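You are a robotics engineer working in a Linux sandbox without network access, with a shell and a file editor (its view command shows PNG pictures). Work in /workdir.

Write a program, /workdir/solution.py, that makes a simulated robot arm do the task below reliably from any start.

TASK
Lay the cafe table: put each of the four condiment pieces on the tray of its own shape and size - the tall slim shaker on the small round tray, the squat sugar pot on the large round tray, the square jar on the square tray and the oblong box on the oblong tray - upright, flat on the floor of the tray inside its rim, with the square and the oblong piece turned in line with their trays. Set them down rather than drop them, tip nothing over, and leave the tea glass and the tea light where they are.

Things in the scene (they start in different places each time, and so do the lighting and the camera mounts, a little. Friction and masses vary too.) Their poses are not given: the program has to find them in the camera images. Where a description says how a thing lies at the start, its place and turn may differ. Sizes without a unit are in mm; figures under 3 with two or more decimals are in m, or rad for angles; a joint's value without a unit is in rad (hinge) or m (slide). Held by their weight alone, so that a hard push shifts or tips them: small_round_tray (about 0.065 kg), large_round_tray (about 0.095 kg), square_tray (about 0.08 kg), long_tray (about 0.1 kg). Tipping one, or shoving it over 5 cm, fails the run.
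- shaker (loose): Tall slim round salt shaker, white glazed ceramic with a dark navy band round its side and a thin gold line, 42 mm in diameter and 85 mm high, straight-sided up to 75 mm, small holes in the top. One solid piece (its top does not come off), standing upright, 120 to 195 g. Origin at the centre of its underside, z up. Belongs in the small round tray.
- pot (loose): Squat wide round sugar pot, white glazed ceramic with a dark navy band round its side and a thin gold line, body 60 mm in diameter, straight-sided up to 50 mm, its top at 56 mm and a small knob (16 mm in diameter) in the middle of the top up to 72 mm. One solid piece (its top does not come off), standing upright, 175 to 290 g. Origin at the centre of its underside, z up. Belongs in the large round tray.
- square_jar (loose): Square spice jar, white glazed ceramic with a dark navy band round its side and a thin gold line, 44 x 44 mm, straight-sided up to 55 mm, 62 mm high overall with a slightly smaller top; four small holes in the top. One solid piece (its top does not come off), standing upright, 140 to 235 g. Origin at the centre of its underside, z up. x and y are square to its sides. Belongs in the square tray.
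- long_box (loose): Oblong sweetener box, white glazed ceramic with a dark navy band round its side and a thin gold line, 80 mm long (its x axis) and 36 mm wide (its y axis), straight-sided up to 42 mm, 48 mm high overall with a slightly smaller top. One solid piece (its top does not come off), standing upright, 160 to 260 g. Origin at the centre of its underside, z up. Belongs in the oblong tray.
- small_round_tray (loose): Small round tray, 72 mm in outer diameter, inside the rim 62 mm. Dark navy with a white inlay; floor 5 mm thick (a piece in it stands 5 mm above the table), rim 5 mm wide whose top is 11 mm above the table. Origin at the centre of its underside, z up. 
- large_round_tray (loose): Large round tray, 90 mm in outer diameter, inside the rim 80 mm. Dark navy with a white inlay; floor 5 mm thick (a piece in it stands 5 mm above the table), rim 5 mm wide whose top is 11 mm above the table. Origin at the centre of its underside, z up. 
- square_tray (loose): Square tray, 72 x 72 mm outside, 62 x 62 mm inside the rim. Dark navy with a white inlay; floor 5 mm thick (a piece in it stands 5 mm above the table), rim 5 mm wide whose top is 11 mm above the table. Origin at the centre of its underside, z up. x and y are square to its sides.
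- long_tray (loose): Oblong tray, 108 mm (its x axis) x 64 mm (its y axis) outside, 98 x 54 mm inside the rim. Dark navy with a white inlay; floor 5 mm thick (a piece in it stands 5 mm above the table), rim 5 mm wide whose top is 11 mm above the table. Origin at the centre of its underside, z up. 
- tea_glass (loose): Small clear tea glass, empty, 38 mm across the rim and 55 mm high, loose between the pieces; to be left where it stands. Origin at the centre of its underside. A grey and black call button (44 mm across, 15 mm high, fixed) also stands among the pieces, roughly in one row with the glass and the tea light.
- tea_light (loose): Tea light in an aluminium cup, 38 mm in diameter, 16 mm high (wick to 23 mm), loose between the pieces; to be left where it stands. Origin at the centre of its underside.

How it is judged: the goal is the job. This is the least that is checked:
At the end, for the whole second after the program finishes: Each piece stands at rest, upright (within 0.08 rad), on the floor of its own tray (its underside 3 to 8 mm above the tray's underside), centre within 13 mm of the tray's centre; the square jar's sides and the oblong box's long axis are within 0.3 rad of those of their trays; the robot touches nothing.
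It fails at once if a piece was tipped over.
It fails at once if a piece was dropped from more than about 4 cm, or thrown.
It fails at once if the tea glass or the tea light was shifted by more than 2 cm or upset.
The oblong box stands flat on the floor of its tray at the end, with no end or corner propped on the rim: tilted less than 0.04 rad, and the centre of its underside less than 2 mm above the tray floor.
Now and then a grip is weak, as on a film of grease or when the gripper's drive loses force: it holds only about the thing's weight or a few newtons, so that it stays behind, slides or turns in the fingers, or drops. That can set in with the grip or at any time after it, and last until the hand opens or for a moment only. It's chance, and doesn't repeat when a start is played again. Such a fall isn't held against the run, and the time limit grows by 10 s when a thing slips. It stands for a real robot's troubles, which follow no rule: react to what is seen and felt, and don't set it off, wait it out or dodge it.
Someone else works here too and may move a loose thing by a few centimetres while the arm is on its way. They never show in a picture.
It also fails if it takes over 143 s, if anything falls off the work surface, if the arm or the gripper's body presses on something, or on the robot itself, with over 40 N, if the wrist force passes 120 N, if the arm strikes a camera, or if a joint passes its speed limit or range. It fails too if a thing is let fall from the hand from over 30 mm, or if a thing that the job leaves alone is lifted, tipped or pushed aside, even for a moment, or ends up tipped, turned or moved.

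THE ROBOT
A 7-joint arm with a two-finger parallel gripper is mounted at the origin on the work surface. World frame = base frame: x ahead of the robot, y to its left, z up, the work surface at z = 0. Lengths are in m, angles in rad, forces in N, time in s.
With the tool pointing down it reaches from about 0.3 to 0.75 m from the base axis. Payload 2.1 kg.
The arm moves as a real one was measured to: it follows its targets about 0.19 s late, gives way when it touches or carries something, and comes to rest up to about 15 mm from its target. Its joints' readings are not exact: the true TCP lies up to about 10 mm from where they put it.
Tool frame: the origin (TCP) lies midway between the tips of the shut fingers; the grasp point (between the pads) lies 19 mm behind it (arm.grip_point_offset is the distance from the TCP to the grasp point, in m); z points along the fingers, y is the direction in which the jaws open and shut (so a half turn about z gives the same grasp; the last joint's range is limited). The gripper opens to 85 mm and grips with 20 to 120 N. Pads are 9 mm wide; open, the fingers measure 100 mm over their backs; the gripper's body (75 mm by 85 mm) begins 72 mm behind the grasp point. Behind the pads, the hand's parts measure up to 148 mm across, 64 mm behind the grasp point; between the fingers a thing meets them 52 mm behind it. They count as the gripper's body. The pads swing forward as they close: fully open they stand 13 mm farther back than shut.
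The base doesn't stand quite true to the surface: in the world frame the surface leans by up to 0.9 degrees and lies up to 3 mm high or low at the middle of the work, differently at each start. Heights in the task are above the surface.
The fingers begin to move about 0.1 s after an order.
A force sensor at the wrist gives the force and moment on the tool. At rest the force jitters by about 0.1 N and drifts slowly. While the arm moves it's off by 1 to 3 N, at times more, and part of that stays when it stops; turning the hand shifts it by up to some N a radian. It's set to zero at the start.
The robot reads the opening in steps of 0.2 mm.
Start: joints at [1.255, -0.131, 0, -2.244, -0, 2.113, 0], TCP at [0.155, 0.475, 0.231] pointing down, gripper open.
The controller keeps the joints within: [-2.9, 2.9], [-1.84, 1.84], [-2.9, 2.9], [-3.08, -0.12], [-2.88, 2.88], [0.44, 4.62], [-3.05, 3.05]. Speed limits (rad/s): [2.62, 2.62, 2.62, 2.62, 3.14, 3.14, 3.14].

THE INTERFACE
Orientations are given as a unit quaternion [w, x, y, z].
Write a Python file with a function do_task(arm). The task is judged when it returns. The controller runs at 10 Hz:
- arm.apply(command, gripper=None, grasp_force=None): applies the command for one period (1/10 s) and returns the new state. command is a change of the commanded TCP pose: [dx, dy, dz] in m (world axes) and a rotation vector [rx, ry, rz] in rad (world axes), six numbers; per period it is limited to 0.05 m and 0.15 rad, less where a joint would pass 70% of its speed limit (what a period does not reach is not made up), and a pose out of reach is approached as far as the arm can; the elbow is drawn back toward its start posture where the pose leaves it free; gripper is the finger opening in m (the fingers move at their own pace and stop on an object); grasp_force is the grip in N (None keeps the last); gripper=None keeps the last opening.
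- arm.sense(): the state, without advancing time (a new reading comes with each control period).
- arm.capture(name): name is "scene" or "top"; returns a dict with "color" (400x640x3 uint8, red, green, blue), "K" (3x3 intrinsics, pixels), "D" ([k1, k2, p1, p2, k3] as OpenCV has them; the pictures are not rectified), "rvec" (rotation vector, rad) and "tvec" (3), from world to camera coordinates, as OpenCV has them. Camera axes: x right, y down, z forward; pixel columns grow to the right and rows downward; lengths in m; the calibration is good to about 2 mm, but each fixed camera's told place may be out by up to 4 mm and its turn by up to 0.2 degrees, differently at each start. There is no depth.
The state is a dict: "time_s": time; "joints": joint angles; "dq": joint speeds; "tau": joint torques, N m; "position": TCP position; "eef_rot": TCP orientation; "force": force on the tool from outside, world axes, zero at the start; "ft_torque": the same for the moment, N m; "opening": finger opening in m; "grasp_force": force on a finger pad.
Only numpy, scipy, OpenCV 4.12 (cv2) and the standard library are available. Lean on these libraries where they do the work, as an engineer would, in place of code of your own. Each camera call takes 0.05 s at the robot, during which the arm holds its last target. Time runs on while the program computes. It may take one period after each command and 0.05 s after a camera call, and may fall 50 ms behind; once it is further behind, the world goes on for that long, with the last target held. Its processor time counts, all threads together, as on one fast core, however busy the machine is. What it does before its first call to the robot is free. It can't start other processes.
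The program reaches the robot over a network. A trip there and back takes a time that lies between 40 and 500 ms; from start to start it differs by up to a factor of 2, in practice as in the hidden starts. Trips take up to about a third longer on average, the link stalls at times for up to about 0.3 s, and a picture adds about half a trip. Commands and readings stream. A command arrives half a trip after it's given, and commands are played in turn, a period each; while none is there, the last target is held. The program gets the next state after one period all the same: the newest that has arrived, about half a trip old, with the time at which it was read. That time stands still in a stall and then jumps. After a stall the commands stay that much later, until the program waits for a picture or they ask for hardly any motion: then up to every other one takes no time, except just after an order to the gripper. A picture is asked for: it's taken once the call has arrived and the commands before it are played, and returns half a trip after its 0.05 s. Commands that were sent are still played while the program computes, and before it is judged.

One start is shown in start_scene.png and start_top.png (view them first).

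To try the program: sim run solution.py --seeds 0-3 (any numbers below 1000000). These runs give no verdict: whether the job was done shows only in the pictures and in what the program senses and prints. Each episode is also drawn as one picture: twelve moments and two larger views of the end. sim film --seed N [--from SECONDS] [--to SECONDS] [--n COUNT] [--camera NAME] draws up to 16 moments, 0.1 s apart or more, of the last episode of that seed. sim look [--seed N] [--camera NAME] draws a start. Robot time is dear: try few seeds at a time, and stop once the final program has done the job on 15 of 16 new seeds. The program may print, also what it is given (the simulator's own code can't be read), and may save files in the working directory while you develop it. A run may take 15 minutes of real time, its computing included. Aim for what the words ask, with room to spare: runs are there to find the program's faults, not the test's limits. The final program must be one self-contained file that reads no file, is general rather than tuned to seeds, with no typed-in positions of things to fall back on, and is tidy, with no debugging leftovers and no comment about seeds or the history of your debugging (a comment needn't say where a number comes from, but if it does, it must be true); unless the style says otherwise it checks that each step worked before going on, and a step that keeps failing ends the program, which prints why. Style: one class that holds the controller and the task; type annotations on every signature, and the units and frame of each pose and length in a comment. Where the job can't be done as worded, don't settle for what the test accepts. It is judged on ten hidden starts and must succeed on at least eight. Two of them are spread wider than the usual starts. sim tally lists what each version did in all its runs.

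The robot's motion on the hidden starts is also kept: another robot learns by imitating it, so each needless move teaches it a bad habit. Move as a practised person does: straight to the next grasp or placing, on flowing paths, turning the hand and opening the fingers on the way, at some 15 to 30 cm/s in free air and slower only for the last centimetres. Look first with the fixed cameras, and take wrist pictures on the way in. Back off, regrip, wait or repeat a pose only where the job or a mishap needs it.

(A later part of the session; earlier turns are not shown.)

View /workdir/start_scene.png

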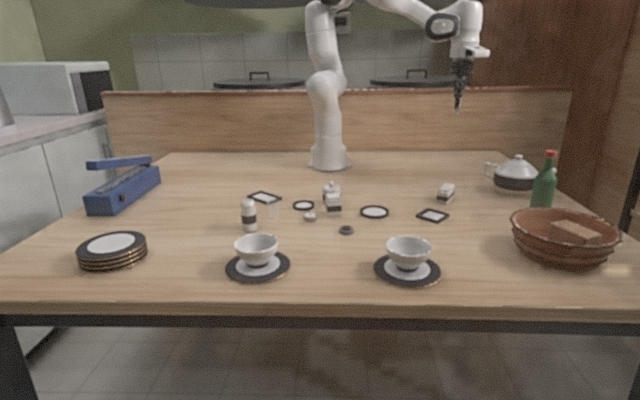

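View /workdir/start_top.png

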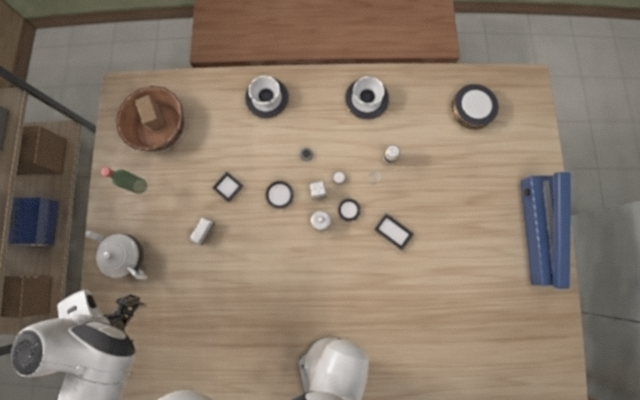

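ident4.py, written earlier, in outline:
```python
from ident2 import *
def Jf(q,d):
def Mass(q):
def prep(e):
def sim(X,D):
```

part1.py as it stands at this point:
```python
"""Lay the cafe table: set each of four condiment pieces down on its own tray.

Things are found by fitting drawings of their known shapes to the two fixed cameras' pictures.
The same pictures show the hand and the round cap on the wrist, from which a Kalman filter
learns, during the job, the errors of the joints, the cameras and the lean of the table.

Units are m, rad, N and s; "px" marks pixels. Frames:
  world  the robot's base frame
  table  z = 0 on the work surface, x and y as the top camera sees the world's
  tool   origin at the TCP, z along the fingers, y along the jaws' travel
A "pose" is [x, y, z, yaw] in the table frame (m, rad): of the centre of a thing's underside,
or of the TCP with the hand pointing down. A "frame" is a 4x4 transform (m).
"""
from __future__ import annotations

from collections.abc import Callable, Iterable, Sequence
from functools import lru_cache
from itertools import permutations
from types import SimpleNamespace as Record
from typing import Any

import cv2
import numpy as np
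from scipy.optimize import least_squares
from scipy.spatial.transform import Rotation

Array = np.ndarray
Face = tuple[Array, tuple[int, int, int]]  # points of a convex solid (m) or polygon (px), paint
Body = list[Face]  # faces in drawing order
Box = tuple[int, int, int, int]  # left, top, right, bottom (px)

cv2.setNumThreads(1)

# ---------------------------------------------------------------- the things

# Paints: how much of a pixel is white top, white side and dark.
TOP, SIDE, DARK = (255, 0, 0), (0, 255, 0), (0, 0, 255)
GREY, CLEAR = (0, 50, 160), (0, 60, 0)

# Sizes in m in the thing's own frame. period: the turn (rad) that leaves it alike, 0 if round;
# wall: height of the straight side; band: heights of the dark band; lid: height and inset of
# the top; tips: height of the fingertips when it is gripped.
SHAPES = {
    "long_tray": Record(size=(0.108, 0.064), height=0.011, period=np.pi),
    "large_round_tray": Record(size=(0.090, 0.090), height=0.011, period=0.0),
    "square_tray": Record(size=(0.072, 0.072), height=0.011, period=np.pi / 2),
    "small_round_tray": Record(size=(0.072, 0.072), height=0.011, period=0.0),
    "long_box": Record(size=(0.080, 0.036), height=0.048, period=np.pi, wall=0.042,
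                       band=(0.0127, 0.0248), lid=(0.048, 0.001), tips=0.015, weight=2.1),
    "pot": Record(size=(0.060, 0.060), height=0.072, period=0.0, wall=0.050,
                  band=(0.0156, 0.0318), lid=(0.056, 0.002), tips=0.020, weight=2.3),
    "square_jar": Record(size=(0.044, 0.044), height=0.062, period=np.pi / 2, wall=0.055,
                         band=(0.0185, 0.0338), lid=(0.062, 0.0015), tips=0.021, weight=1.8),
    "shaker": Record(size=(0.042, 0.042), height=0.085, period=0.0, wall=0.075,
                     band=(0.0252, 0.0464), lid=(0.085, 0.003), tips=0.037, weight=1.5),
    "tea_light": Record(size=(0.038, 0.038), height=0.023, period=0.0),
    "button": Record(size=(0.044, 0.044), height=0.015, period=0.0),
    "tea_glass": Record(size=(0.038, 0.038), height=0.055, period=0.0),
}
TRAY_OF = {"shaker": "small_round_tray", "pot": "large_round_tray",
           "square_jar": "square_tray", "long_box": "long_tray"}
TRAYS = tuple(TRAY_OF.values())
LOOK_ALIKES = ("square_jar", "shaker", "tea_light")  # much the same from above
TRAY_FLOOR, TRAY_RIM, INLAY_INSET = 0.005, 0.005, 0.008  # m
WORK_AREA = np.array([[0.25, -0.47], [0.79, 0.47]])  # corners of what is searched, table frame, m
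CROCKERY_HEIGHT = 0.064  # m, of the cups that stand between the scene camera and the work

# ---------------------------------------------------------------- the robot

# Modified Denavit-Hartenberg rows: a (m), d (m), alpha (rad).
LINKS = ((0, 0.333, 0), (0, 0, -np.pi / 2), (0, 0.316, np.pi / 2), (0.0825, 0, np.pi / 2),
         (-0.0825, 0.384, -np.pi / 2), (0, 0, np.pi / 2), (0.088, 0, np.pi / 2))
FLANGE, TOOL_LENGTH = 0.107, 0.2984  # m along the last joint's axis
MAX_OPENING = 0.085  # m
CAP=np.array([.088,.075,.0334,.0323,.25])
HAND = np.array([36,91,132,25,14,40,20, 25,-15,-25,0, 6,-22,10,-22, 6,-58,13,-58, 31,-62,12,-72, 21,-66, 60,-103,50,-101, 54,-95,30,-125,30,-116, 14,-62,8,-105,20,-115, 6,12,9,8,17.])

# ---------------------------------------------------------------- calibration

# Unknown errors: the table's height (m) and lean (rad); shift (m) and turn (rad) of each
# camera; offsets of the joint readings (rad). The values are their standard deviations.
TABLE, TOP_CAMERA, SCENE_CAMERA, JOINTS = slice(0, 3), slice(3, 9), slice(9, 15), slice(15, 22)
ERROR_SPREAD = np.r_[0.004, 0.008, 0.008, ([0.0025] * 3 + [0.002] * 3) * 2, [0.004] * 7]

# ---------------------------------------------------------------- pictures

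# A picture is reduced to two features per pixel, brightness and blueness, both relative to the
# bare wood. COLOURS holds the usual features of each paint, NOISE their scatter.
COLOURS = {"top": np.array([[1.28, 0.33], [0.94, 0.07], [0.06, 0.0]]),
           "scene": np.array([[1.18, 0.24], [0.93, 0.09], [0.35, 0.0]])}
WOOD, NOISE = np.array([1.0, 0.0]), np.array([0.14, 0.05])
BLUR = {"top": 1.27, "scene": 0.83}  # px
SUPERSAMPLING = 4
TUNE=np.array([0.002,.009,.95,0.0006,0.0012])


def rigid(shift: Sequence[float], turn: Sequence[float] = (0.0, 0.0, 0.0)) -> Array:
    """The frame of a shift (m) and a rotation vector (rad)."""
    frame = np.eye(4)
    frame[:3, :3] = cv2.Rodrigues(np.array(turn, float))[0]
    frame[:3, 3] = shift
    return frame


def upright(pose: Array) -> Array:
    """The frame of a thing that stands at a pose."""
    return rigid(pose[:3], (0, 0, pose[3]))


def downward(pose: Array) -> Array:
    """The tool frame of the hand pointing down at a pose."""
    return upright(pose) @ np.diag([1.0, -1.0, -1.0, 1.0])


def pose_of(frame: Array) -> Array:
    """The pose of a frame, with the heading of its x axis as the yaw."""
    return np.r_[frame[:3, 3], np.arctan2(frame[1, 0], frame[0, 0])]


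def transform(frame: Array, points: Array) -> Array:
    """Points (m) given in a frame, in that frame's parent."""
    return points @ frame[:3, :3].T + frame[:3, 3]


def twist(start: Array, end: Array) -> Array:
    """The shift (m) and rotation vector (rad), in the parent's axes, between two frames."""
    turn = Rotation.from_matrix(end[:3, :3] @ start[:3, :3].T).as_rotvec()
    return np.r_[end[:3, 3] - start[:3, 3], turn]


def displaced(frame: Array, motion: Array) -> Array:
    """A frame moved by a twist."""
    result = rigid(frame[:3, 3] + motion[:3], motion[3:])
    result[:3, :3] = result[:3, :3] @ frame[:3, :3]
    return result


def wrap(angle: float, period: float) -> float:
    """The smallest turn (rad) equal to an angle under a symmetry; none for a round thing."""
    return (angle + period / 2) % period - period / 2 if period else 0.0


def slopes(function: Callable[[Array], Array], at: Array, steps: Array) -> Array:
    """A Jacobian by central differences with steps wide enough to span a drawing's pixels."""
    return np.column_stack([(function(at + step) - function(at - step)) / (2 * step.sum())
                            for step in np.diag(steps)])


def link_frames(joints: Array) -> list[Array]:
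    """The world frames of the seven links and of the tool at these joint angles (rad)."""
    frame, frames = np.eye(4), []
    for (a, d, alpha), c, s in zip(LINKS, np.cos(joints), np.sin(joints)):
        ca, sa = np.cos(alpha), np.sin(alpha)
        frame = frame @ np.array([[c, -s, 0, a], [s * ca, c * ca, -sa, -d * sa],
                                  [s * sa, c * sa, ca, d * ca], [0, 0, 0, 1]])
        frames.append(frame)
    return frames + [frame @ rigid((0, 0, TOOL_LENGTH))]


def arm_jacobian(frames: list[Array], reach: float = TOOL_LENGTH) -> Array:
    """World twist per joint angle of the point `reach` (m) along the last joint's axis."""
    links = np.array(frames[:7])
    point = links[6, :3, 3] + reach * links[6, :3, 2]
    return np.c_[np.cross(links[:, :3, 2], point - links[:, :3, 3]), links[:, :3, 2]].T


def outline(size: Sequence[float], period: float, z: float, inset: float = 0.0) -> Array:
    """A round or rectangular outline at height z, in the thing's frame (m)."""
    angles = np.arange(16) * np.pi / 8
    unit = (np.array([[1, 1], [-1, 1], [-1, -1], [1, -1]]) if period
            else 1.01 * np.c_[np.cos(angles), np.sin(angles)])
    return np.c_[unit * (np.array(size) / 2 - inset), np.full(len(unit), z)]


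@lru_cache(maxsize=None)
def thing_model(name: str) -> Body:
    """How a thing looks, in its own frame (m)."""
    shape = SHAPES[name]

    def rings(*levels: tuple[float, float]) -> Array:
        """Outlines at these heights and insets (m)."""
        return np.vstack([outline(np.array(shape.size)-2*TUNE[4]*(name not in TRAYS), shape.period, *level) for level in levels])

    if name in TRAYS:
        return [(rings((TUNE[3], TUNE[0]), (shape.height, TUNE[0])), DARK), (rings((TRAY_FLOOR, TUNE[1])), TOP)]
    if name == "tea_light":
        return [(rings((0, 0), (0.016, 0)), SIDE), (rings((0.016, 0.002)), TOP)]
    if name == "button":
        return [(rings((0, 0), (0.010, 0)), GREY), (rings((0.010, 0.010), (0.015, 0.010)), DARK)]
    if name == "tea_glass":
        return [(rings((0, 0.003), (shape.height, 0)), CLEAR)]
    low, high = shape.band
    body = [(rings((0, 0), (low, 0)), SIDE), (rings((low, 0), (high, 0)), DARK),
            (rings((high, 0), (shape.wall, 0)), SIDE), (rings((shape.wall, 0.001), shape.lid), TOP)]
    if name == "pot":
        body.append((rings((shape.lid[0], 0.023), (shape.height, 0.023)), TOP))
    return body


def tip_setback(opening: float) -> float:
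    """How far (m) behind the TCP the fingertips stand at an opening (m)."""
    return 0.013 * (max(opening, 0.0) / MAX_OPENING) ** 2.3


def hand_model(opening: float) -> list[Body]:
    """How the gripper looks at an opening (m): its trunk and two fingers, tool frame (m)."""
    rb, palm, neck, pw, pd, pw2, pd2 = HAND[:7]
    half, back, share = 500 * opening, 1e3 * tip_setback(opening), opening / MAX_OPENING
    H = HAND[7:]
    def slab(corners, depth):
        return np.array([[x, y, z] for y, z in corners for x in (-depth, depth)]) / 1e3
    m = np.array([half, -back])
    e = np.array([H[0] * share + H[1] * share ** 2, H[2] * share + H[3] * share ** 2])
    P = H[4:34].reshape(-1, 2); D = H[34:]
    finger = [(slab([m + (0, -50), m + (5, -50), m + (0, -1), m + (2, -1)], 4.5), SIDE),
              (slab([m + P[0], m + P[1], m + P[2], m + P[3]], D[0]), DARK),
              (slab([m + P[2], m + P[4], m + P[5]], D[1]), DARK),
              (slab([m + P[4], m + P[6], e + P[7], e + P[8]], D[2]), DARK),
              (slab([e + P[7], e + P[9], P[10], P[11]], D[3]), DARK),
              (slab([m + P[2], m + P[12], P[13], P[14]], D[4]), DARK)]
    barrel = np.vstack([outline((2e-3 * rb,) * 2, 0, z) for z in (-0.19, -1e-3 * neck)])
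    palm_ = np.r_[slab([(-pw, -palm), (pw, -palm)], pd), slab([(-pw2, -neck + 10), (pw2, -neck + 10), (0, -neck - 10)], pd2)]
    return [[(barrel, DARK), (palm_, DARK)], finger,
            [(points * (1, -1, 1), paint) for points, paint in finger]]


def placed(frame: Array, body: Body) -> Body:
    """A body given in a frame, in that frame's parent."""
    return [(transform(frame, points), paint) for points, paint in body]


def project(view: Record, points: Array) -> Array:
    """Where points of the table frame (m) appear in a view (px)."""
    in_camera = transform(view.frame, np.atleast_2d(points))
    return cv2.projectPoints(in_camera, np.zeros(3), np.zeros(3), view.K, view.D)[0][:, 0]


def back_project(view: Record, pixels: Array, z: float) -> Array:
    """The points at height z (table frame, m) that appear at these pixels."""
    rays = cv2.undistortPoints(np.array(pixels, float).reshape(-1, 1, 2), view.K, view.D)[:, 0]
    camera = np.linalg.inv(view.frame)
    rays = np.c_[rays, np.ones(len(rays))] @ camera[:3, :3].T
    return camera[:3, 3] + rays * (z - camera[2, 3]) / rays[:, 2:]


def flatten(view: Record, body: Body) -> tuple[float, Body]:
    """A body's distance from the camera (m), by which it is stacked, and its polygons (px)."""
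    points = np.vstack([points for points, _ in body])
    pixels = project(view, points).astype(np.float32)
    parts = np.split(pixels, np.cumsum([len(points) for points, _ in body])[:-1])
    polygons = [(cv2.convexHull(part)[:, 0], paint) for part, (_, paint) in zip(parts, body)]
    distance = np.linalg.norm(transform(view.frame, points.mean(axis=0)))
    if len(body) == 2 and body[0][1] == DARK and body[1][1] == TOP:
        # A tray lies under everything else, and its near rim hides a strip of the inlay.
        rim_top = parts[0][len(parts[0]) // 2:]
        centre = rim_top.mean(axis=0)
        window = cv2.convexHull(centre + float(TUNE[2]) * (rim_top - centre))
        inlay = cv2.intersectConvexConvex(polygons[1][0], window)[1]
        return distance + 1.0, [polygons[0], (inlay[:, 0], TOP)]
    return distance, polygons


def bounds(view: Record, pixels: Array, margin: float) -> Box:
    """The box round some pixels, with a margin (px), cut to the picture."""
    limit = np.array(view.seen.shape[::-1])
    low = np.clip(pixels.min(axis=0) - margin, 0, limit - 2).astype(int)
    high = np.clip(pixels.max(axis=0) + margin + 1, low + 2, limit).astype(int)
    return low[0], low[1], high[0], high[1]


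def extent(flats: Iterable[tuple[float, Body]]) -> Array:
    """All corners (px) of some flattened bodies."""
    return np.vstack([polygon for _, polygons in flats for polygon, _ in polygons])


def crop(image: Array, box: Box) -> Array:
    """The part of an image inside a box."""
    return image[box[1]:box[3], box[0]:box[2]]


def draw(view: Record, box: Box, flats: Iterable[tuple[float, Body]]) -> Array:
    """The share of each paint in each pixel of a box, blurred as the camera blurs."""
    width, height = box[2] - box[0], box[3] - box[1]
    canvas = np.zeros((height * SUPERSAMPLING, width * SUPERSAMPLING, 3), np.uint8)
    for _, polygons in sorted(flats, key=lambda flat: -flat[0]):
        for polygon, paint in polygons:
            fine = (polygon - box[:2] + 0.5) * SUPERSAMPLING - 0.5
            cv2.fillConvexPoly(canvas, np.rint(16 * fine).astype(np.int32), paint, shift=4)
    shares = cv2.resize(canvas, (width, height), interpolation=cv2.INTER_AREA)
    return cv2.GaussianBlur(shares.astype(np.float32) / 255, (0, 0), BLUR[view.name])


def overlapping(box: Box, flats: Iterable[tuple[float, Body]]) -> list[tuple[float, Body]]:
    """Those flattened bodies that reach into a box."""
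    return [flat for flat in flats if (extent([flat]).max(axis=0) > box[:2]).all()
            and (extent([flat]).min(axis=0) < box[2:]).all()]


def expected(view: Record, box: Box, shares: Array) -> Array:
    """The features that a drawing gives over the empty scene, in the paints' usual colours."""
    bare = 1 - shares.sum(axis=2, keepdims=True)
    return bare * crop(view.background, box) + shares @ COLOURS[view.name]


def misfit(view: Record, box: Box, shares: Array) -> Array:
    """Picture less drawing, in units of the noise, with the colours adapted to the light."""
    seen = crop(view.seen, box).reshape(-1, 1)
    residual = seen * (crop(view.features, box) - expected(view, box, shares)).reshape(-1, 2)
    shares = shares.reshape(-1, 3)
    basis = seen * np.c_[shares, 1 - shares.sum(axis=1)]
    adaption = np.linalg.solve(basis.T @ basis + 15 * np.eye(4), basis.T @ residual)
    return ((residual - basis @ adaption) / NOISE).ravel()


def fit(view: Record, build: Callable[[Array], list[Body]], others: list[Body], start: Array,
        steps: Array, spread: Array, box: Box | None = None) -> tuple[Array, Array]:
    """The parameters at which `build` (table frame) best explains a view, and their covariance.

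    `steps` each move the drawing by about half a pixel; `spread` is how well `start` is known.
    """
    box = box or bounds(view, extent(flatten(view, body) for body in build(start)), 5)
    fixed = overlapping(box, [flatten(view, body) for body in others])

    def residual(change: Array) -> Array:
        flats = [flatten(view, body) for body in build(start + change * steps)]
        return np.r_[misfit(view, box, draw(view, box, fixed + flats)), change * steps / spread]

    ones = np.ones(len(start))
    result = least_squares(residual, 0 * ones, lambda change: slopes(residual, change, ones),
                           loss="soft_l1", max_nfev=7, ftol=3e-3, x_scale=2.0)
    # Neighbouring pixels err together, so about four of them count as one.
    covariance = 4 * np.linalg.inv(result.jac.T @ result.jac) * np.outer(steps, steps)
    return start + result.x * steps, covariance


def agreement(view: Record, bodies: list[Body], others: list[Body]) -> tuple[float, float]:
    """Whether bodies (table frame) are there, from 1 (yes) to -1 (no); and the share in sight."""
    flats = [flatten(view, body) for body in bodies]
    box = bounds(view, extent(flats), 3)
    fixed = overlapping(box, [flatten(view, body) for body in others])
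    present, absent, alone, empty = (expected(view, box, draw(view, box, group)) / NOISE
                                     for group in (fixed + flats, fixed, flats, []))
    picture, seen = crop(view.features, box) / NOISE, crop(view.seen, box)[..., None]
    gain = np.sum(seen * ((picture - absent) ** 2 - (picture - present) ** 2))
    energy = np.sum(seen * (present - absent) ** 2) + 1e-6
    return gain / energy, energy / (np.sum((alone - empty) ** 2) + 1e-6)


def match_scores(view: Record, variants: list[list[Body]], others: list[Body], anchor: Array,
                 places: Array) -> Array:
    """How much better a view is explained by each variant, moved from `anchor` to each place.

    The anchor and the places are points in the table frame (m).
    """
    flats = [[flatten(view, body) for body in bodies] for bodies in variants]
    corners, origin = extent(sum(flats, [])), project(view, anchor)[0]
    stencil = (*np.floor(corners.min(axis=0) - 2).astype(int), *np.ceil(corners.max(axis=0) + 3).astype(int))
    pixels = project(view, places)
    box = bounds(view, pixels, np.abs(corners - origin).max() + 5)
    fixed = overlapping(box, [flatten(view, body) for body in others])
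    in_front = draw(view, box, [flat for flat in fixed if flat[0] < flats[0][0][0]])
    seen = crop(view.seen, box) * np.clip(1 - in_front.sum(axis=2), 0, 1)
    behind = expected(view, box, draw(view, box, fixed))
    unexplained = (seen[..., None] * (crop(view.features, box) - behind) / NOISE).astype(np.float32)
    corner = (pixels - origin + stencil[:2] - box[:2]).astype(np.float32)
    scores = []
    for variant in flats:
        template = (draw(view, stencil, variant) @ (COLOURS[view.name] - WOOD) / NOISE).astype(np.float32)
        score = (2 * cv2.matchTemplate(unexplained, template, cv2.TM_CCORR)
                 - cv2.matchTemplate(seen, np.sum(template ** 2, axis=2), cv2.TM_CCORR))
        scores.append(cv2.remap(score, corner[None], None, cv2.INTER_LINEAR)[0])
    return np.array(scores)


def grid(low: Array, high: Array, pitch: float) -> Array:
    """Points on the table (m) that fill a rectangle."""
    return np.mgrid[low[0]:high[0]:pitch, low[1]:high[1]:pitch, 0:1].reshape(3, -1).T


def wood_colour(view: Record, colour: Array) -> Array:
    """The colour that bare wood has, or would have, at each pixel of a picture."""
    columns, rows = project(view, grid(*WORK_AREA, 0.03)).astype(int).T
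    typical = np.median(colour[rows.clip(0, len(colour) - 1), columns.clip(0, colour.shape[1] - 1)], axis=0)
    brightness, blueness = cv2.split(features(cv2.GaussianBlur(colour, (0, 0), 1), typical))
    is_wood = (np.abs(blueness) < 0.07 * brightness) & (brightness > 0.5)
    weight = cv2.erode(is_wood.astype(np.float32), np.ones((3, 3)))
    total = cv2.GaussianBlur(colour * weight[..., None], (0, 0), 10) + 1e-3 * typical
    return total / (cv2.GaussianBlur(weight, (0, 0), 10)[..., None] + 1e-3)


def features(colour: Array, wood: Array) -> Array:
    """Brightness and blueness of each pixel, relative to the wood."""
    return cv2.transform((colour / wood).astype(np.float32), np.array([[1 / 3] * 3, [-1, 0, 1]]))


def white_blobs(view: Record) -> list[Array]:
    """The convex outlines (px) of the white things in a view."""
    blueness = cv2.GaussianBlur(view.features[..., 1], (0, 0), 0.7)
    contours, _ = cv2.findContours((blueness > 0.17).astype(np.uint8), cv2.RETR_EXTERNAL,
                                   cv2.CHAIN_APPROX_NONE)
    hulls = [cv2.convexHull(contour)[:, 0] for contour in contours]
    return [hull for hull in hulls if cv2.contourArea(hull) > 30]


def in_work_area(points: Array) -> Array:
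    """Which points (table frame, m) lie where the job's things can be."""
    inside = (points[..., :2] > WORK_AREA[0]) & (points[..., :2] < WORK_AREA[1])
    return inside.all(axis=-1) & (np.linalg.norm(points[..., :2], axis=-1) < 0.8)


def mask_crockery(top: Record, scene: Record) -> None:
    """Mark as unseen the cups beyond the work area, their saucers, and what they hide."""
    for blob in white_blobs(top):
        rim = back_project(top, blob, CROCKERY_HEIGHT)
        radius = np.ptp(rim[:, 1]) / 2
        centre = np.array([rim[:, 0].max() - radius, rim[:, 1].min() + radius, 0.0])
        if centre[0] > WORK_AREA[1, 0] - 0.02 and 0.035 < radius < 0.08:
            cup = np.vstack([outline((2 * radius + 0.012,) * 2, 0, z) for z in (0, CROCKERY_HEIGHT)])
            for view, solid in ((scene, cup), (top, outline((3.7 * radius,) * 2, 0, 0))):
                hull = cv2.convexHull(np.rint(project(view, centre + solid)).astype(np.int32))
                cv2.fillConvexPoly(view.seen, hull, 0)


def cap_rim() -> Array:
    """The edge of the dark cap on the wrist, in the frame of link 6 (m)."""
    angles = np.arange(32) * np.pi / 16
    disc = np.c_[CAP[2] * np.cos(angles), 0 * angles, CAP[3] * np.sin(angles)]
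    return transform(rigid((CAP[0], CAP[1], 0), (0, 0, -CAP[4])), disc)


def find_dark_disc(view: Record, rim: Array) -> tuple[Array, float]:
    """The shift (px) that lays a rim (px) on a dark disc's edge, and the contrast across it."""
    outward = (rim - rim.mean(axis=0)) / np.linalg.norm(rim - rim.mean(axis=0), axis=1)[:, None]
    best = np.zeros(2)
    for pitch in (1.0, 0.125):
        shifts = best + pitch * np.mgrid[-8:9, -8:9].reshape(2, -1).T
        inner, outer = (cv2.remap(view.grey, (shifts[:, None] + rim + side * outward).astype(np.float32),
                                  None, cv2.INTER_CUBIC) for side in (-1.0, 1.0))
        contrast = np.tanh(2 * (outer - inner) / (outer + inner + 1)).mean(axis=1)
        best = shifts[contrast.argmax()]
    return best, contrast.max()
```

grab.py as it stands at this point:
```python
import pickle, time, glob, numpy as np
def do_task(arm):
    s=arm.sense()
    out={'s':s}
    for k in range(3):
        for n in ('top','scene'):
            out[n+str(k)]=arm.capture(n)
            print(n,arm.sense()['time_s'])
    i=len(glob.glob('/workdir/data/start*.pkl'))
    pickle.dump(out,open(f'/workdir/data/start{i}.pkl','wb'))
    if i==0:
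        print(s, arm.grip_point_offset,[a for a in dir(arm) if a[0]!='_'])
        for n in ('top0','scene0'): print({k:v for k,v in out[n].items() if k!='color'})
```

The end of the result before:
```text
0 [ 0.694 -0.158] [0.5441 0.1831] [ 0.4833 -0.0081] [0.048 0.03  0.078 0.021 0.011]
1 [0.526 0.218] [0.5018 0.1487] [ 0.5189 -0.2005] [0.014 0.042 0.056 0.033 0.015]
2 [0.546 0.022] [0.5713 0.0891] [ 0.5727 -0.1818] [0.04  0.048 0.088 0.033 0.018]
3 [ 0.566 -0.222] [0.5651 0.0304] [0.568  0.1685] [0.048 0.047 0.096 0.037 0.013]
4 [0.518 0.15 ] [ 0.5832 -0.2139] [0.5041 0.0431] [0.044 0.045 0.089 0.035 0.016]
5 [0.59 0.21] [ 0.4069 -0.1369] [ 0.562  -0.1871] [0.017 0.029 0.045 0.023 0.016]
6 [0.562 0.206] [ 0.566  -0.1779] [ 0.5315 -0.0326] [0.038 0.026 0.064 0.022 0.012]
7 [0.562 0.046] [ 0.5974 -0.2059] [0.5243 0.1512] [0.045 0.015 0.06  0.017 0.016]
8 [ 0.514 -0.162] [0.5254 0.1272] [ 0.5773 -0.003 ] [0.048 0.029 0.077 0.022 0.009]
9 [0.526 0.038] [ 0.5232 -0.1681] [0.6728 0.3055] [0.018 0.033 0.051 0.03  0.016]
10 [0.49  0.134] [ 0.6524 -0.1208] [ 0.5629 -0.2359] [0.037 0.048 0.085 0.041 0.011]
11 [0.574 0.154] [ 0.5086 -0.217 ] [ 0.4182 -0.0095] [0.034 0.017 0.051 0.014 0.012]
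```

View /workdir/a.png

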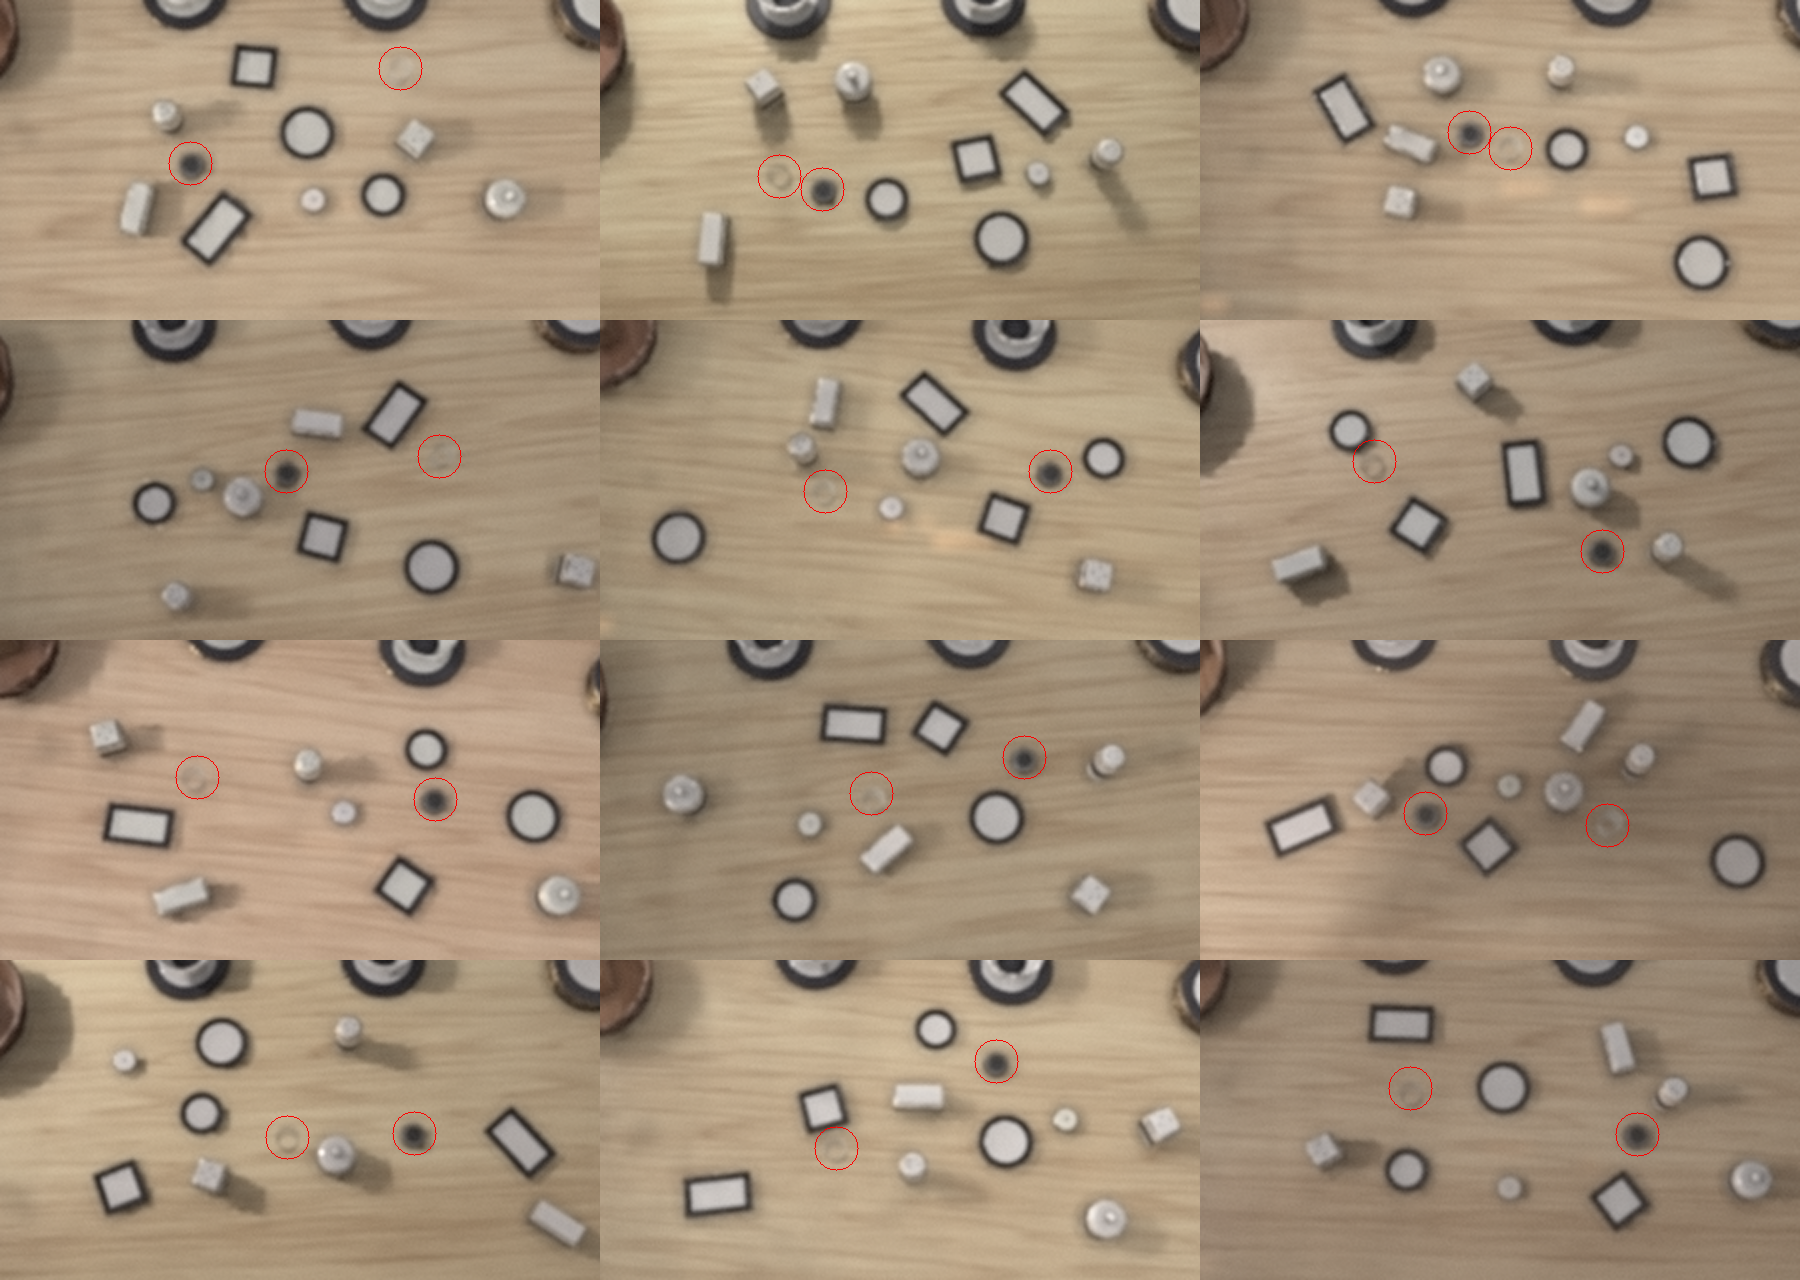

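```bash
cd /workdir; cat > solution.py <<'E'
"""Lay the cafe table: set each of four condiment pieces down on its own tray.

Things are found by fitting drawings of their known shapes to the two fixed cameras' pictures.
The same pictures show the gripper and the round cap on the wrist, from which a Kalman filter
learns, during the job, the errors of the joint readings and the cameras and the table's lean.

Units are m, rad, N and s; "px" marks pixels. Frames:
  world  the robot's base frame
  table  z = 0 on the work surface, x and y as the top camera sees the world's
  tool   origin at the TCP, z along the fingers, y along the jaws' travel
A "pose" is [x, y, z, yaw] in the table frame (m, rad): of the centre of a thing's underside,
or of the TCP with the hand pointing down. A "frame" is a 4x4 transform (m). A "twist" is a
shift (m) followed by a rotation vector (rad).
"""
from __future__ import annotations

from collections import deque
from collections.abc import Callable, Iterable, Sequence
from functools import lru_cache
from itertools import permutations
from types import SimpleNamespace as Record
from typing import Any

import cv2
import numpy as np
from scipy.interpolate import CubicHermiteSpline
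from scipy.optimize import least_squares, linear_sum_assignment
from scipy.spatial.transform import Rotation

Array = np.ndarray
Body = list[tuple[Array, tuple[int, int, int]]]  # convex solids (m) and paints, in drawing order
Flat = tuple[float, Body]  # a body in a picture: its distance (m) and its polygons (px)
Box = tuple[int, int, int, int]  # left, top, right, bottom (px)

cv2.setNumThreads(1)

# ---------------------------------------------------------------- the things

# Paints: how much of a pixel is white top, white side and dark.
TOP, SIDE, DARK, GREY, CLEAR = (255, 0, 0), (0, 255, 0), (0, 0, 255), (30, 50, 150), (30, 30, 0)

# Sizes in m in the thing's own frame. period: the turn (rad) that leaves it alike, 0 if round;
# wall, band, lid: heights of the straight side's end, the dark band and the top;
# tips: height of the fingertips when they grip it; weight: its middling weight (N).
SHAPES = {
    "long_tray": Record(size=(0.108, 0.064), height=0.011, period=np.pi),
    "large_round_tray": Record(size=(0.090, 0.090), height=0.011, period=0.0),
    "square_tray": Record(size=(0.072, 0.072), height=0.011, period=np.pi / 2),
    "small_round_tray": Record(size=(0.072, 0.072), height=0.011, period=0.0),
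    "long_box": Record(size=(0.080, 0.036), height=0.048, period=np.pi, wall=0.042,
                       band=(0.0127, 0.0248), lid=0.048, tips=0.015, weight=2.1),
    "pot": Record(size=(0.060, 0.060), height=0.072, period=0.0, wall=0.050,
                  band=(0.0156, 0.0318), lid=0.056, tips=0.020, weight=2.3),
    "square_jar": Record(size=(0.044, 0.044), height=0.062, period=np.pi / 2, wall=0.055,
                         band=(0.0185, 0.0338), lid=0.062, tips=0.021, weight=1.8),
    "shaker": Record(size=(0.042, 0.042), height=0.085, period=0.0, wall=0.075,
                     band=(0.0252, 0.0464), lid=0.085, tips=0.037, weight=1.5),
    "tea_light": Record(size=(0.038, 0.038), height=0.023, period=0.0),
    "button": Record(size=(0.044, 0.044), height=0.015, period=0.0),
    "tea_glass": Record(size=(0.038, 0.038), height=0.055, period=0.0),
}
TRAY_OF = {"shaker": "small_round_tray", "pot": "large_round_tray",
           "square_jar": "square_tray", "long_box": "long_tray"}
PIECES, TRAYS = tuple(TRAY_OF), tuple(TRAY_OF.values())
LOOK_ALIKES = ("square_jar", "shaker", "tea_light")  # much the same from above
TRAY_FLOOR, TRAY_RIM = 0.005, 0.005  # m: thickness of the floor, width of the rim
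WORK_AREA = np.array([[0.25, -0.47], [0.79, 0.47]])  # corners of what is searched, table frame, m
CROCKERY_HEIGHT = 0.064  # m, of the cups that stand between the scene camera and the work

# ---------------------------------------------------------------- the robot

PERIOD = 0.1  # s
# Modified Denavit-Hartenberg rows: a (m), d (m), alpha (rad).
LINKS = ((0, 0.333, 0), (0, 0, -np.pi / 2), (0, 0.316, np.pi / 2), (0.0825, 0, np.pi / 2),
         (-0.0825, 0.384, -np.pi / 2), (0, 0, np.pi / 2), (0.088, 0, np.pi / 2))
FLANGE, TOOL_LENGTH = 0.107, 0.2984  # m along the last joint's axis
MAX_OPENING, GRIP_FORCE = 0.085, 50.0  # m, N
WRIST_RANGE = 2.3  # rad, the part of the last joint's range that plans use
CAP_RADIUS, CAP_TILT = 0.033, 0.25  # m, rad: the dark cap on top of the wrist
CAP_CENTRE = (0.088, 0.075, 0.0)  # m, in the frame of link 6
HAND_CENTRE = np.array([0.0, 0.0, -0.085])  # m, tool frame: the middle of the gripper's outline

# The arm follows its targets like springs and dampers at the joints (N m/rad, N m s/rad) and
# at the flange (N/m, N m/rad; N s/m, N m s/rad), against dry friction and a steady load (N m).
JOINT_SPRING, JOINT_DAMPER = np.array([40, 30, 50, 25, 35, 25, 10.0]), np.array([5, 6, 6, 5, 3, 2, 1.0])
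FLANGE_SPRING, FLANGE_DAMPER = np.repeat([380.0, 14.0], 3), np.repeat([34.0, 1.9], 3)
FRICTION = np.array([0.6, 1.0, 0.7, 0.8, 0.8, 0.75, 0.33])
STEADY_LOAD = np.array([0.0, -0.88, -0.4, 0.26, 0.1, 0.0, -0.08])
ELBOW_RETURN = 0.057 * np.array([0, 0, 1, 0, 1, 0, 0])  # share per period by which it swings back
TWIST_SCALE = np.repeat([1.0, 0.2], 3)  # m per m and m per rad, to compare twists

# ---------------------------------------------------------------- the motion

TRAVEL_SPEED, RISE_SPEED, APPROACH_SPEED, TOUCH_SPEED = 0.28, 0.22, 0.14, 0.035  # m/s
TURN_SPEED = 1.0  # rad/s
HEADROOM = 0.018  # m between the lowest part of hand or load and what it passes over
HOVER_OVER_PIECE, HOVER_OVER_TRAY = 0.018, 0.034  # m, at which the last picture is taken
GRIP_PLAY, RELEASE_PLAY = 0.028, 0.018  # m by which the open jaws are wider than the piece
ATTEMPTS = 4

# ---------------------------------------------------------------- calibration and pictures

# Unknown errors: the table's height (m) and lean (rad); shift (m) and turn (rad) of each
# camera; offsets of the joint readings (rad). ERROR_SPREAD holds their standard deviations.
TABLE_ERROR, JOINT_ERROR = slice(0, 3), slice(15, 22)
CAMERA_ERROR = {"top": slice(3, 9), "scene": slice(9, 15)}
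ERROR_SPREAD = np.r_[0.004, 0.008, 0.008, ([0.0025] * 3 + [0.002] * 3) * 2, [0.004] * 7]

# A picture is reduced to two features per pixel, brightness and blueness, both relative to the
# bare wood. COLOURS holds the usual features of each paint, NOISE their scatter.
COLOURS = {"top": np.array([[1.28, 0.33], [0.94, 0.07], [0.06, 0.0]]),
           "scene": np.array([[1.18, 0.24], [0.93, 0.09], [0.35, 0.0]])}
WOOD, NOISE = np.array([1.0, 0.0]), np.array([0.14, 0.05])
BLUR = {"top": 1.27, "scene": 0.83}  # px
SUPERSAMPLING = 4
PRESENT = 0.45  # agreement with a picture from which a thing counts as seen


# ---------------------------------------------------------------- geometry

def rigid(shift: Sequence[float], turn: Sequence[float] = (0.0, 0.0, 0.0)) -> Array:
    """The frame of a shift (m) and a rotation vector (rad)."""
    frame = np.eye(4)
    frame[:3, :3] = cv2.Rodrigues(np.array(turn, float))[0]
    frame[:3, 3] = shift
    return frame


def upright(pose: Array) -> Array:
    """The frame of a thing that stands at a pose."""
    return rigid(pose[:3], (0, 0, pose[3]))


def downward(pose: Array) -> Array:
    """The tool frame of the hand pointing down at a pose."""
    return upright(pose) @ np.diag([1.0, -1.0, -1.0, 1.0])


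def pose_of(frame: Array) -> Array:
    """The pose of a frame, with the heading of its x axis as the yaw."""
    return np.r_[frame[:3, 3], np.arctan2(frame[1, 0], frame[0, 0])]


def raised(pose: Array, z: float) -> Array:
    """A pose put at the height z (table frame, m)."""
    return np.r_[pose[:2], z, pose[3]]


def transform(frame: Array, points: Array) -> Array:
    """Points (m) given in a frame, in that frame's parent."""
    return points @ frame[:3, :3].T + frame[:3, 3]


def twist(start: Array, end: Array) -> Array:
    """The twist, in the parent's axes, from one frame to another."""
    turn = Rotation.from_matrix(end[:3, :3] @ start[:3, :3].T).as_rotvec()
    return np.r_[end[:3, 3] - start[:3, 3], turn]


def displaced(frame: Array, motion: Array) -> Array:
    """A frame moved by a twist."""
    result = rigid(frame[:3, 3] + motion[:3], motion[3:])
    result[:3, :3] = result[:3, :3] @ frame[:3, :3]
    return result


def wrap(angle: float | Array, period: float) -> float | Array:
    """The smallest turn (rad) equal to an angle under a symmetry; none for a round thing."""
    return (angle + period / 2) % period - period / 2 if period else 0.0 * angle


def slopes(function: Callable[[Array], Array], at: Array, steps: Array) -> Array:
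    """A Jacobian by central differences, with steps that can span a drawing's pixels."""
    return np.column_stack([(function(at + step) - function(at - step)) / (2 * step.sum())
                            for step in np.diag(steps)])


def grid(low: Array, high: Array, pitch: float) -> Array:
    """Points on the table (table frame, m) that fill a rectangle."""
    return np.mgrid[low[0]:high[0]:pitch, low[1]:high[1]:pitch, 0:1].reshape(3, -1).T


def in_work_area(points: Array) -> Array:
    """Which points (table frame, m) lie where the job's things can be."""
    inside = (points[..., :2] > WORK_AREA[0]) & (points[..., :2] < WORK_AREA[1])
    return inside.all(axis=-1) & (np.linalg.norm(points[..., :2], axis=-1) < 0.8)


def link_frames(joints: Array) -> Array:
    """The world frames of the seven links and of the tool at these joint angles (rad)."""
    frame, frames = np.eye(4), []
    for (a, d, alpha), c, s in zip(LINKS, np.cos(joints), np.sin(joints)):
        ca, sa = np.cos(alpha), np.sin(alpha)
        frame = frame @ np.array([[c, -s, 0, a], [s * ca, c * ca, -sa, -d * sa],
                                  [s * sa, c * sa, ca, d * ca], [0, 0, 0, 1]])
        frames.append(frame)
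    return np.array(frames + [frame @ rigid((0, 0, TOOL_LENGTH))])


def arm_jacobian(links: Array, reach: float = TOOL_LENGTH) -> Array:
    """World twist per joint angle of the point `reach` (m) along the last joint's axis."""
    point = links[6, :3, 3] + reach * links[6, :3, 2]
    return np.c_[np.cross(links[:7, :3, 2], point - links[:7, :3, 3]), links[:7, :3, 2]].T


def solve_joints(joints: Array, tool: Array, rounds: int) -> Array:
    """Joint angles (rad) near the given ones that bring the tool to a frame (world)."""
    for _ in range(rounds):
        links = link_frames(joints)
        joints = joints + np.linalg.pinv(arm_jacobian(links), 0.01) @ twist(links[7], tool)
    return joints


def progress(distance: float, speed: float, ramp: int) -> Array:
    """The share of a move done after each period, with smooth ramps of `ramp` periods."""
    cruise = np.ones(max(1, int(np.ceil(abs(distance) / (speed * PERIOD)))))
    steps = np.convolve(cruise, np.sin(np.pi * (np.arange(ramp) + 0.5) / ramp))
    return np.cumsum(steps) / steps.sum()


def delayed(shares: Array, delay: int, length: int) -> Array:
    """A move's progress, begun `delay` periods late and continued to `length` periods."""
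    return np.r_[np.zeros(delay), shares, np.ones(length - delay - len(shares))]


# ---------------------------------------------------------------- shapes

def outline(size: Sequence[float], period: float, z: float, inset: float = 0.0) -> Array:
    """Sixteen points round a circle or a rectangle at height z, in the thing's frame (m)."""
    angles = np.arange(16) * np.pi / 8
    unit = 1.01 * np.c_[np.cos(angles), np.sin(angles)]
    if period:
        unit /= np.abs(unit).max(axis=1, keepdims=True)
    return np.c_[unit * (np.array(size) / 2 - inset), np.full(len(unit), z)]


@lru_cache(maxsize=None)
def thing_model(name: str) -> Body:
    """How a thing looks, in its own frame (m); the insets allow for round edges and glare."""
    shape = SHAPES[name]

    def solid(*levels: tuple[float, float]) -> Array:
        """The corners of outlines at these heights and insets (m)."""
        rings = [outline(shape.size, shape.period, *level) for level in levels]
        return np.vstack([ring[2::4] if shape.period else ring for ring in rings])

    if name in TRAYS:
        return [(solid((0.0006, 0.002), (shape.height, 0.002)), DARK), (solid((TRAY_FLOOR, 0.009)), TOP)]
    if name == "tea_light":
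        return [(solid((0, 0.001), (0.016, 0.001)), SIDE), (solid((0.016, 0.003)), TOP)]
    if name == "button":
        return [(solid((0, 0.001), (0.010, 0.001)), GREY), (solid((0.010, 0.011), (0.015, 0.011)), DARK)]
    if name == "tea_glass":
        return [(solid((0, 0.003), (shape.height, 0)), CLEAR)]
    foot, low, high, wall = ((z, 0.0012) for z in (0, *shape.band, shape.wall))
    lid = (shape.lid, 0.0025 if shape.period else 0.004)
    body = [(solid(foot, low), SIDE), (solid(low, high), DARK), (solid(high, wall), SIDE),
            (solid((shape.wall, 0.0022), lid), TOP)]
    if shape.height > shape.lid:
        body.append((solid((shape.lid, 0.024), (shape.height, 0.024)), TOP))
    return body


def tip_setback(opening: float) -> float:
    """How far (m) behind the TCP the fingertips stand at an opening (m)."""
    return 0.013 * (max(opening, 0.0) / MAX_OPENING) ** 2.3


def hand_model(opening: float) -> list[Body]:
    """How the gripper looks at an opening (m): its trunk and two fingers, tool frame (m)."""

    def slab(depth: float, *corners: Sequence[float]) -> Array:
        """A plate with these (y, z) corners, `depth` to each side in x; mm in, m out."""
        return np.array([[x, y, z] for y, z in corners for x in (-depth, depth)]) / 1e3

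    share = opening / MAX_OPENING
    tip = 1e3 * np.array([opening / 2, -tip_setback(opening)])
    swing = np.array([20.9 * share - 16.0 * share ** 2, -26.3 * share])
    knuckle, heel, elbow = tip + (6.8, -54), tip + (30, -62.3), swing + (60.7, -103.1)
    finger = [(slab(4.5, *(tip + [(0, -50), (5, -50), (0, -1), (2, -1)])), SIDE),
              (slab(5.1, knuckle, *(tip + [(9.1, -18.9), (11.3, -23.6), (12.7, -58)])), DARK),
              (slab(8.5, knuckle, heel, tip + (17.2, -69.3)), DARK),
              (slab(10.7, heel, elbow, tip + (21.8, -68.8), swing + (48.4, -101)), DARK),
              (slab(0.8, elbow, swing + (50.1, -84.5), (34.9, -125.7), (26.6, -124.3)), DARK),
              (slab(11.5, knuckle, tip + (12.4, -59.6), (-1.8, -126.6), (19.7, -115.5)), DARK)]
    barrel = np.vstack([outline((0.0706, 0.0706), 0, z) for z in (-0.19, -0.1415)])
    palm = np.r_[slab(14.3, (-25.6, -91), (25.6, -91)),
                 slab(7.3, (-41.2, -131.5), (41.2, -131.5), (0, -151.5))]
    return [[(barrel, DARK), (palm, DARK)], finger,
            [(points * (1, -1, 1), paint) for points, paint in finger]]


def placed(frame: Array, body: Body) -> Body:
    """A body given in a frame, in that frame's parent."""
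    return [(transform(frame, points), paint) for points, paint in body]


def standing(name: str, pose: Array) -> Body:
    """How a thing looks at a pose, in the table frame (m)."""
    return placed(upright(pose), thing_model(name))


def hand_parts(opening: float, load: Record | None = None) -> Array:
    """Fingers, knuckles and load as rows of half length, half width, height over the TCP (m)."""
    back = tip_setback(opening)
    parts = [(0.007, opening / 2 + 0.011, back), (0.018, 0.074, 0.056 + back)]
    if load:
        parts.append((*np.array(SHAPES[load.name].size) / 2, -load.drop))
    return np.array(parts)


def gaps(path: Array, parts: Array, poses: dict[str, Array]) -> tuple[Array, Array]:
    """For each hand pose, hand part and point round the things: the level gap between part and
    point (m), and the TCP height (table frame, m) at which the part just passes over it."""
    points = np.vstack([transform(upright(pose), outline(shape.size, shape.period, shape.height))
                        for name, pose in poses.items() for shape in [SHAPES[name]]])
    local = (points[:, :2] - path[:, None, :2]) @ (1, 1j) * np.exp(-1j * path[:, 3:])
    along, across = (np.maximum(np.abs(axis)[:, None] - half[:, None], 0)
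                     for axis, half in ((local.real, parts[:, 0]), (local.imag, parts[:, 1])))
    return np.hypot(along, across), points[:, 2] - parts[:, 2:]


def passing_height(path: Array, parts: Array, poses: dict[str, Array], margin: float) -> Array:
    """The TCP height (table frame, m) at each pose that clears all things within `margin` (m)."""
    gap, height = gaps(path, parts, poses)
    return np.where(gap < margin, height, 0.0).max(axis=(1, 2))


def crowding(path: Array, parts: Array, poses: dict[str, Array]) -> Array:
    """A cost, in m of detour, for each hand pose that comes close to a thing."""
    gap, height = gaps(path, parts, poses)
    room = np.where(height > path[:, 2, None, None] - 0.006, gap, 1.0).min(axis=(1, 2))
    return 2000 * np.maximum(0.022 - room, 0) ** 2


def grip_height(name: str) -> float:
    """The TCP's height (m) over the underside of a piece that it grips."""
    return SHAPES[name].tips - tip_setback(SHAPES[name].size[1])


def jaw_opening(name: str, play: float) -> float:
    """The opening (m) that leaves some play (m) round a piece."""
    return min(SHAPES[name].size[1] + play, MAX_OPENING)


def hand_poses(name: str, pose: Array) -> Array:
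    """The hand poses that hold a piece standing at a pose and suit the last joint's range."""
    pitch = SHAPES[name].period or np.pi / 12
    bearing = np.arctan2(pose[1], pose[0])
    turns = np.arange(-12, 13) * pitch + wrap(pose[3] - bearing, pitch)
    return np.array([[*pose[:2], pose[2] + grip_height(name), bearing + turn]
                     for turn in turns[np.abs(turns) < WRIST_RANGE]])


# ---------------------------------------------------------------- pictures

def project(view: Record, points: Array) -> Array:
    """Where points of the table frame (m) appear in a view (px)."""
    in_camera = transform(view.frame, np.atleast_2d(points))
    return cv2.projectPoints(in_camera, np.zeros(3), np.zeros(3), view.K, view.D)[0][:, 0]


def back_project(view: Record, pixels: Array, z: float) -> Array:
    """The points at height z (table frame, m) that appear at these pixels."""
    rays = cv2.undistortPoints(np.array(pixels, float).reshape(-1, 1, 2), view.K, view.D)[:, 0]
    camera = np.linalg.inv(view.frame)
    rays = np.c_[rays, np.ones(len(rays))] @ camera[:3, :3].T
    return camera[:3, 3] + rays * (z - camera[2, 3]) / rays[:, 2:]


def pixel_size(view: Record, point: Array) -> float:
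    """What a pixel measures (m) at a point of the table frame (m)."""
    return transform(view.frame, point)[2] / view.K[0, 0]


def features(colour: Array, wood: Array) -> Array:
    """Brightness and blueness of each pixel, relative to the wood."""
    return cv2.transform((colour / wood).astype(np.float32), np.array([[1 / 3] * 3, [-1, 0, 1]]))


def wood_colour(view: Record, colour: Array) -> Array:
    """The colour that bare wood has, or would have, at each pixel of a picture."""
    samples = project(view, grid(*WORK_AREA, 0.03)).astype(np.float32)
    typical = np.median(cv2.remap(colour, samples[None], None, cv2.INTER_NEAREST)[0], axis=0)
    brightness, blueness = cv2.split(features(cv2.GaussianBlur(colour, (0, 0), 1), typical))
    is_wood = (np.abs(blueness) < 0.07 * brightness) & (brightness > 0.5)
    weight = cv2.erode(is_wood.astype(np.float32), np.ones((3, 3)))
    total = cv2.GaussianBlur(colour * weight[..., None], (0, 0), 10) + 1e-3 * typical
    return total / (cv2.GaussianBlur(weight, (0, 0), 10)[..., None] + 1e-3)


def flatten(view: Record, body: Body) -> Flat:
    """A body (table frame, m) as a view shows it."""
    points = np.vstack([points for points, _ in body])
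    pixels = project(view, points).astype(np.float32)
    parts = np.split(pixels, np.cumsum([len(points) for points, _ in body])[:-1])
    polygons = [(cv2.convexHull(part)[:, 0], paint) for part, (_, paint) in zip(parts, body)]
    distance = np.linalg.norm(transform(view.frame, points.mean(axis=0)))
    if [paint for _, paint in body] == [DARK, TOP]:
        # A tray lies under everything else, and its near rim hides a strip of the inlay.
        rim = parts[0][len(parts[0]) // 2:]
        window = cv2.convexHull(0.95 * rim + 0.05 * rim.mean(axis=0))
        inlay = cv2.intersectConvexConvex(polygons[1][0], window)[1]
        return distance + 1.0, [polygons[0], (inlay[:, 0], TOP)]
    return distance, polygons


def corners_of(flats: Iterable[Flat]) -> Array:
    """All corners (px) of some flattened bodies."""
    return np.vstack([polygon for _, polygons in flats for polygon, _ in polygons])


def bounds(view: Record, pixels: Array, margin: float) -> Box:
    """The box round some pixels, with a margin (px), cut to the picture."""
    limit = np.array(view.seen.shape[::-1])
    low = np.clip(pixels.min(axis=0) - margin, 0, limit - 2).astype(int)
    high = np.clip(pixels.max(axis=0) + margin + 1, low + 2, limit).astype(int)
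    return low[0], low[1], high[0], high[1]


def crop(image: Array, box: Box) -> Array:
    """The part of an image inside a box."""
    return image[box[1]:box[3], box[0]:box[2]]


def flats_in(view: Record, box: Box, bodies: list[Body]) -> list[Flat]:
    """Those of the bodies (table frame, m) that come near a box, flattened."""
    if not bodies:
        return []
    anchors = project(view, np.array([body[-1][0][0] for body in bodies]))
    near = ((anchors > np.array(box[:2]) - 50) & (anchors < np.array(box[2:]) + 50)).all(axis=1)
    return [flatten(view, body) for body, is_near in zip(bodies, near) if is_near]


def draw(view: Record, box: Box, flats: Iterable[Flat]) -> Array:
    """The share of each paint in each pixel of a box, blurred as the camera blurs."""
    width, height = box[2] - box[0], box[3] - box[1]
    canvas = np.zeros((height * SUPERSAMPLING, width * SUPERSAMPLING, 3), np.uint8)
    origin = np.array(box[:2]) - 0.5 + 0.5 / SUPERSAMPLING
    for _, polygons in sorted(flats, key=lambda flat: -flat[0]):
        for polygon, paint in polygons:
            fine = np.rint((polygon - origin) * (16 * SUPERSAMPLING)).astype(np.int32)
            cv2.fillConvexPoly(canvas, fine, paint, shift=4)
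    shares = cv2.resize(canvas, (width, height), interpolation=cv2.INTER_AREA)
    return cv2.GaussianBlur(shares.astype(np.float32) / 255, (0, 0), BLUR[view.name])


def expected(view: Record, box: Box, shares: Array) -> Array:
    """The features that a drawing gives over the empty scene, in the paints' usual colours."""
    bare = 1 - shares @ np.ones((3, 1))
    return bare * crop(view.background, box) + shares @ COLOURS[view.name]


def misfit(view: Record, box: Box, flats: list[Flat]) -> Array:
    """Picture less drawing, in units of the noise, with the colours adapted to the light."""
    shares, seen = draw(view, box, flats), crop(view.seen, box).reshape(-1, 1)
    residual = seen * (crop(view.features, box) - expected(view, box, shares)).reshape(-1, 2)
    shares = shares.reshape(-1, 3)
    basis = seen * np.c_[shares, 1 - shares @ np.ones(3)]
    adaption = np.linalg.solve(basis.T @ basis + 15 * np.eye(4), basis.T @ residual)
    return ((residual - basis @ adaption) / NOISE).ravel()


def fit(view: Record, build: Callable[[Array], list[Body]], others: list[Body], steps: Array,
        spread: Array, box: Box | None = None) -> tuple[Array, Array]:
    """The change at which `build` (table frame) best explains a view, and its covariance.

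    `steps` each move the drawing by about half a pixel; `spread` is the change's likely size.
    """
    box = box or bounds(view, corners_of(flatten(view, body) for body in build(0 * steps)), 5)
    fixed = flats_in(view, box, others)

    def residual(count: Array) -> Array:
        """The misfit after a number of steps, and what that change costs."""
        flats = [flatten(view, body) for body in build(count * steps)]
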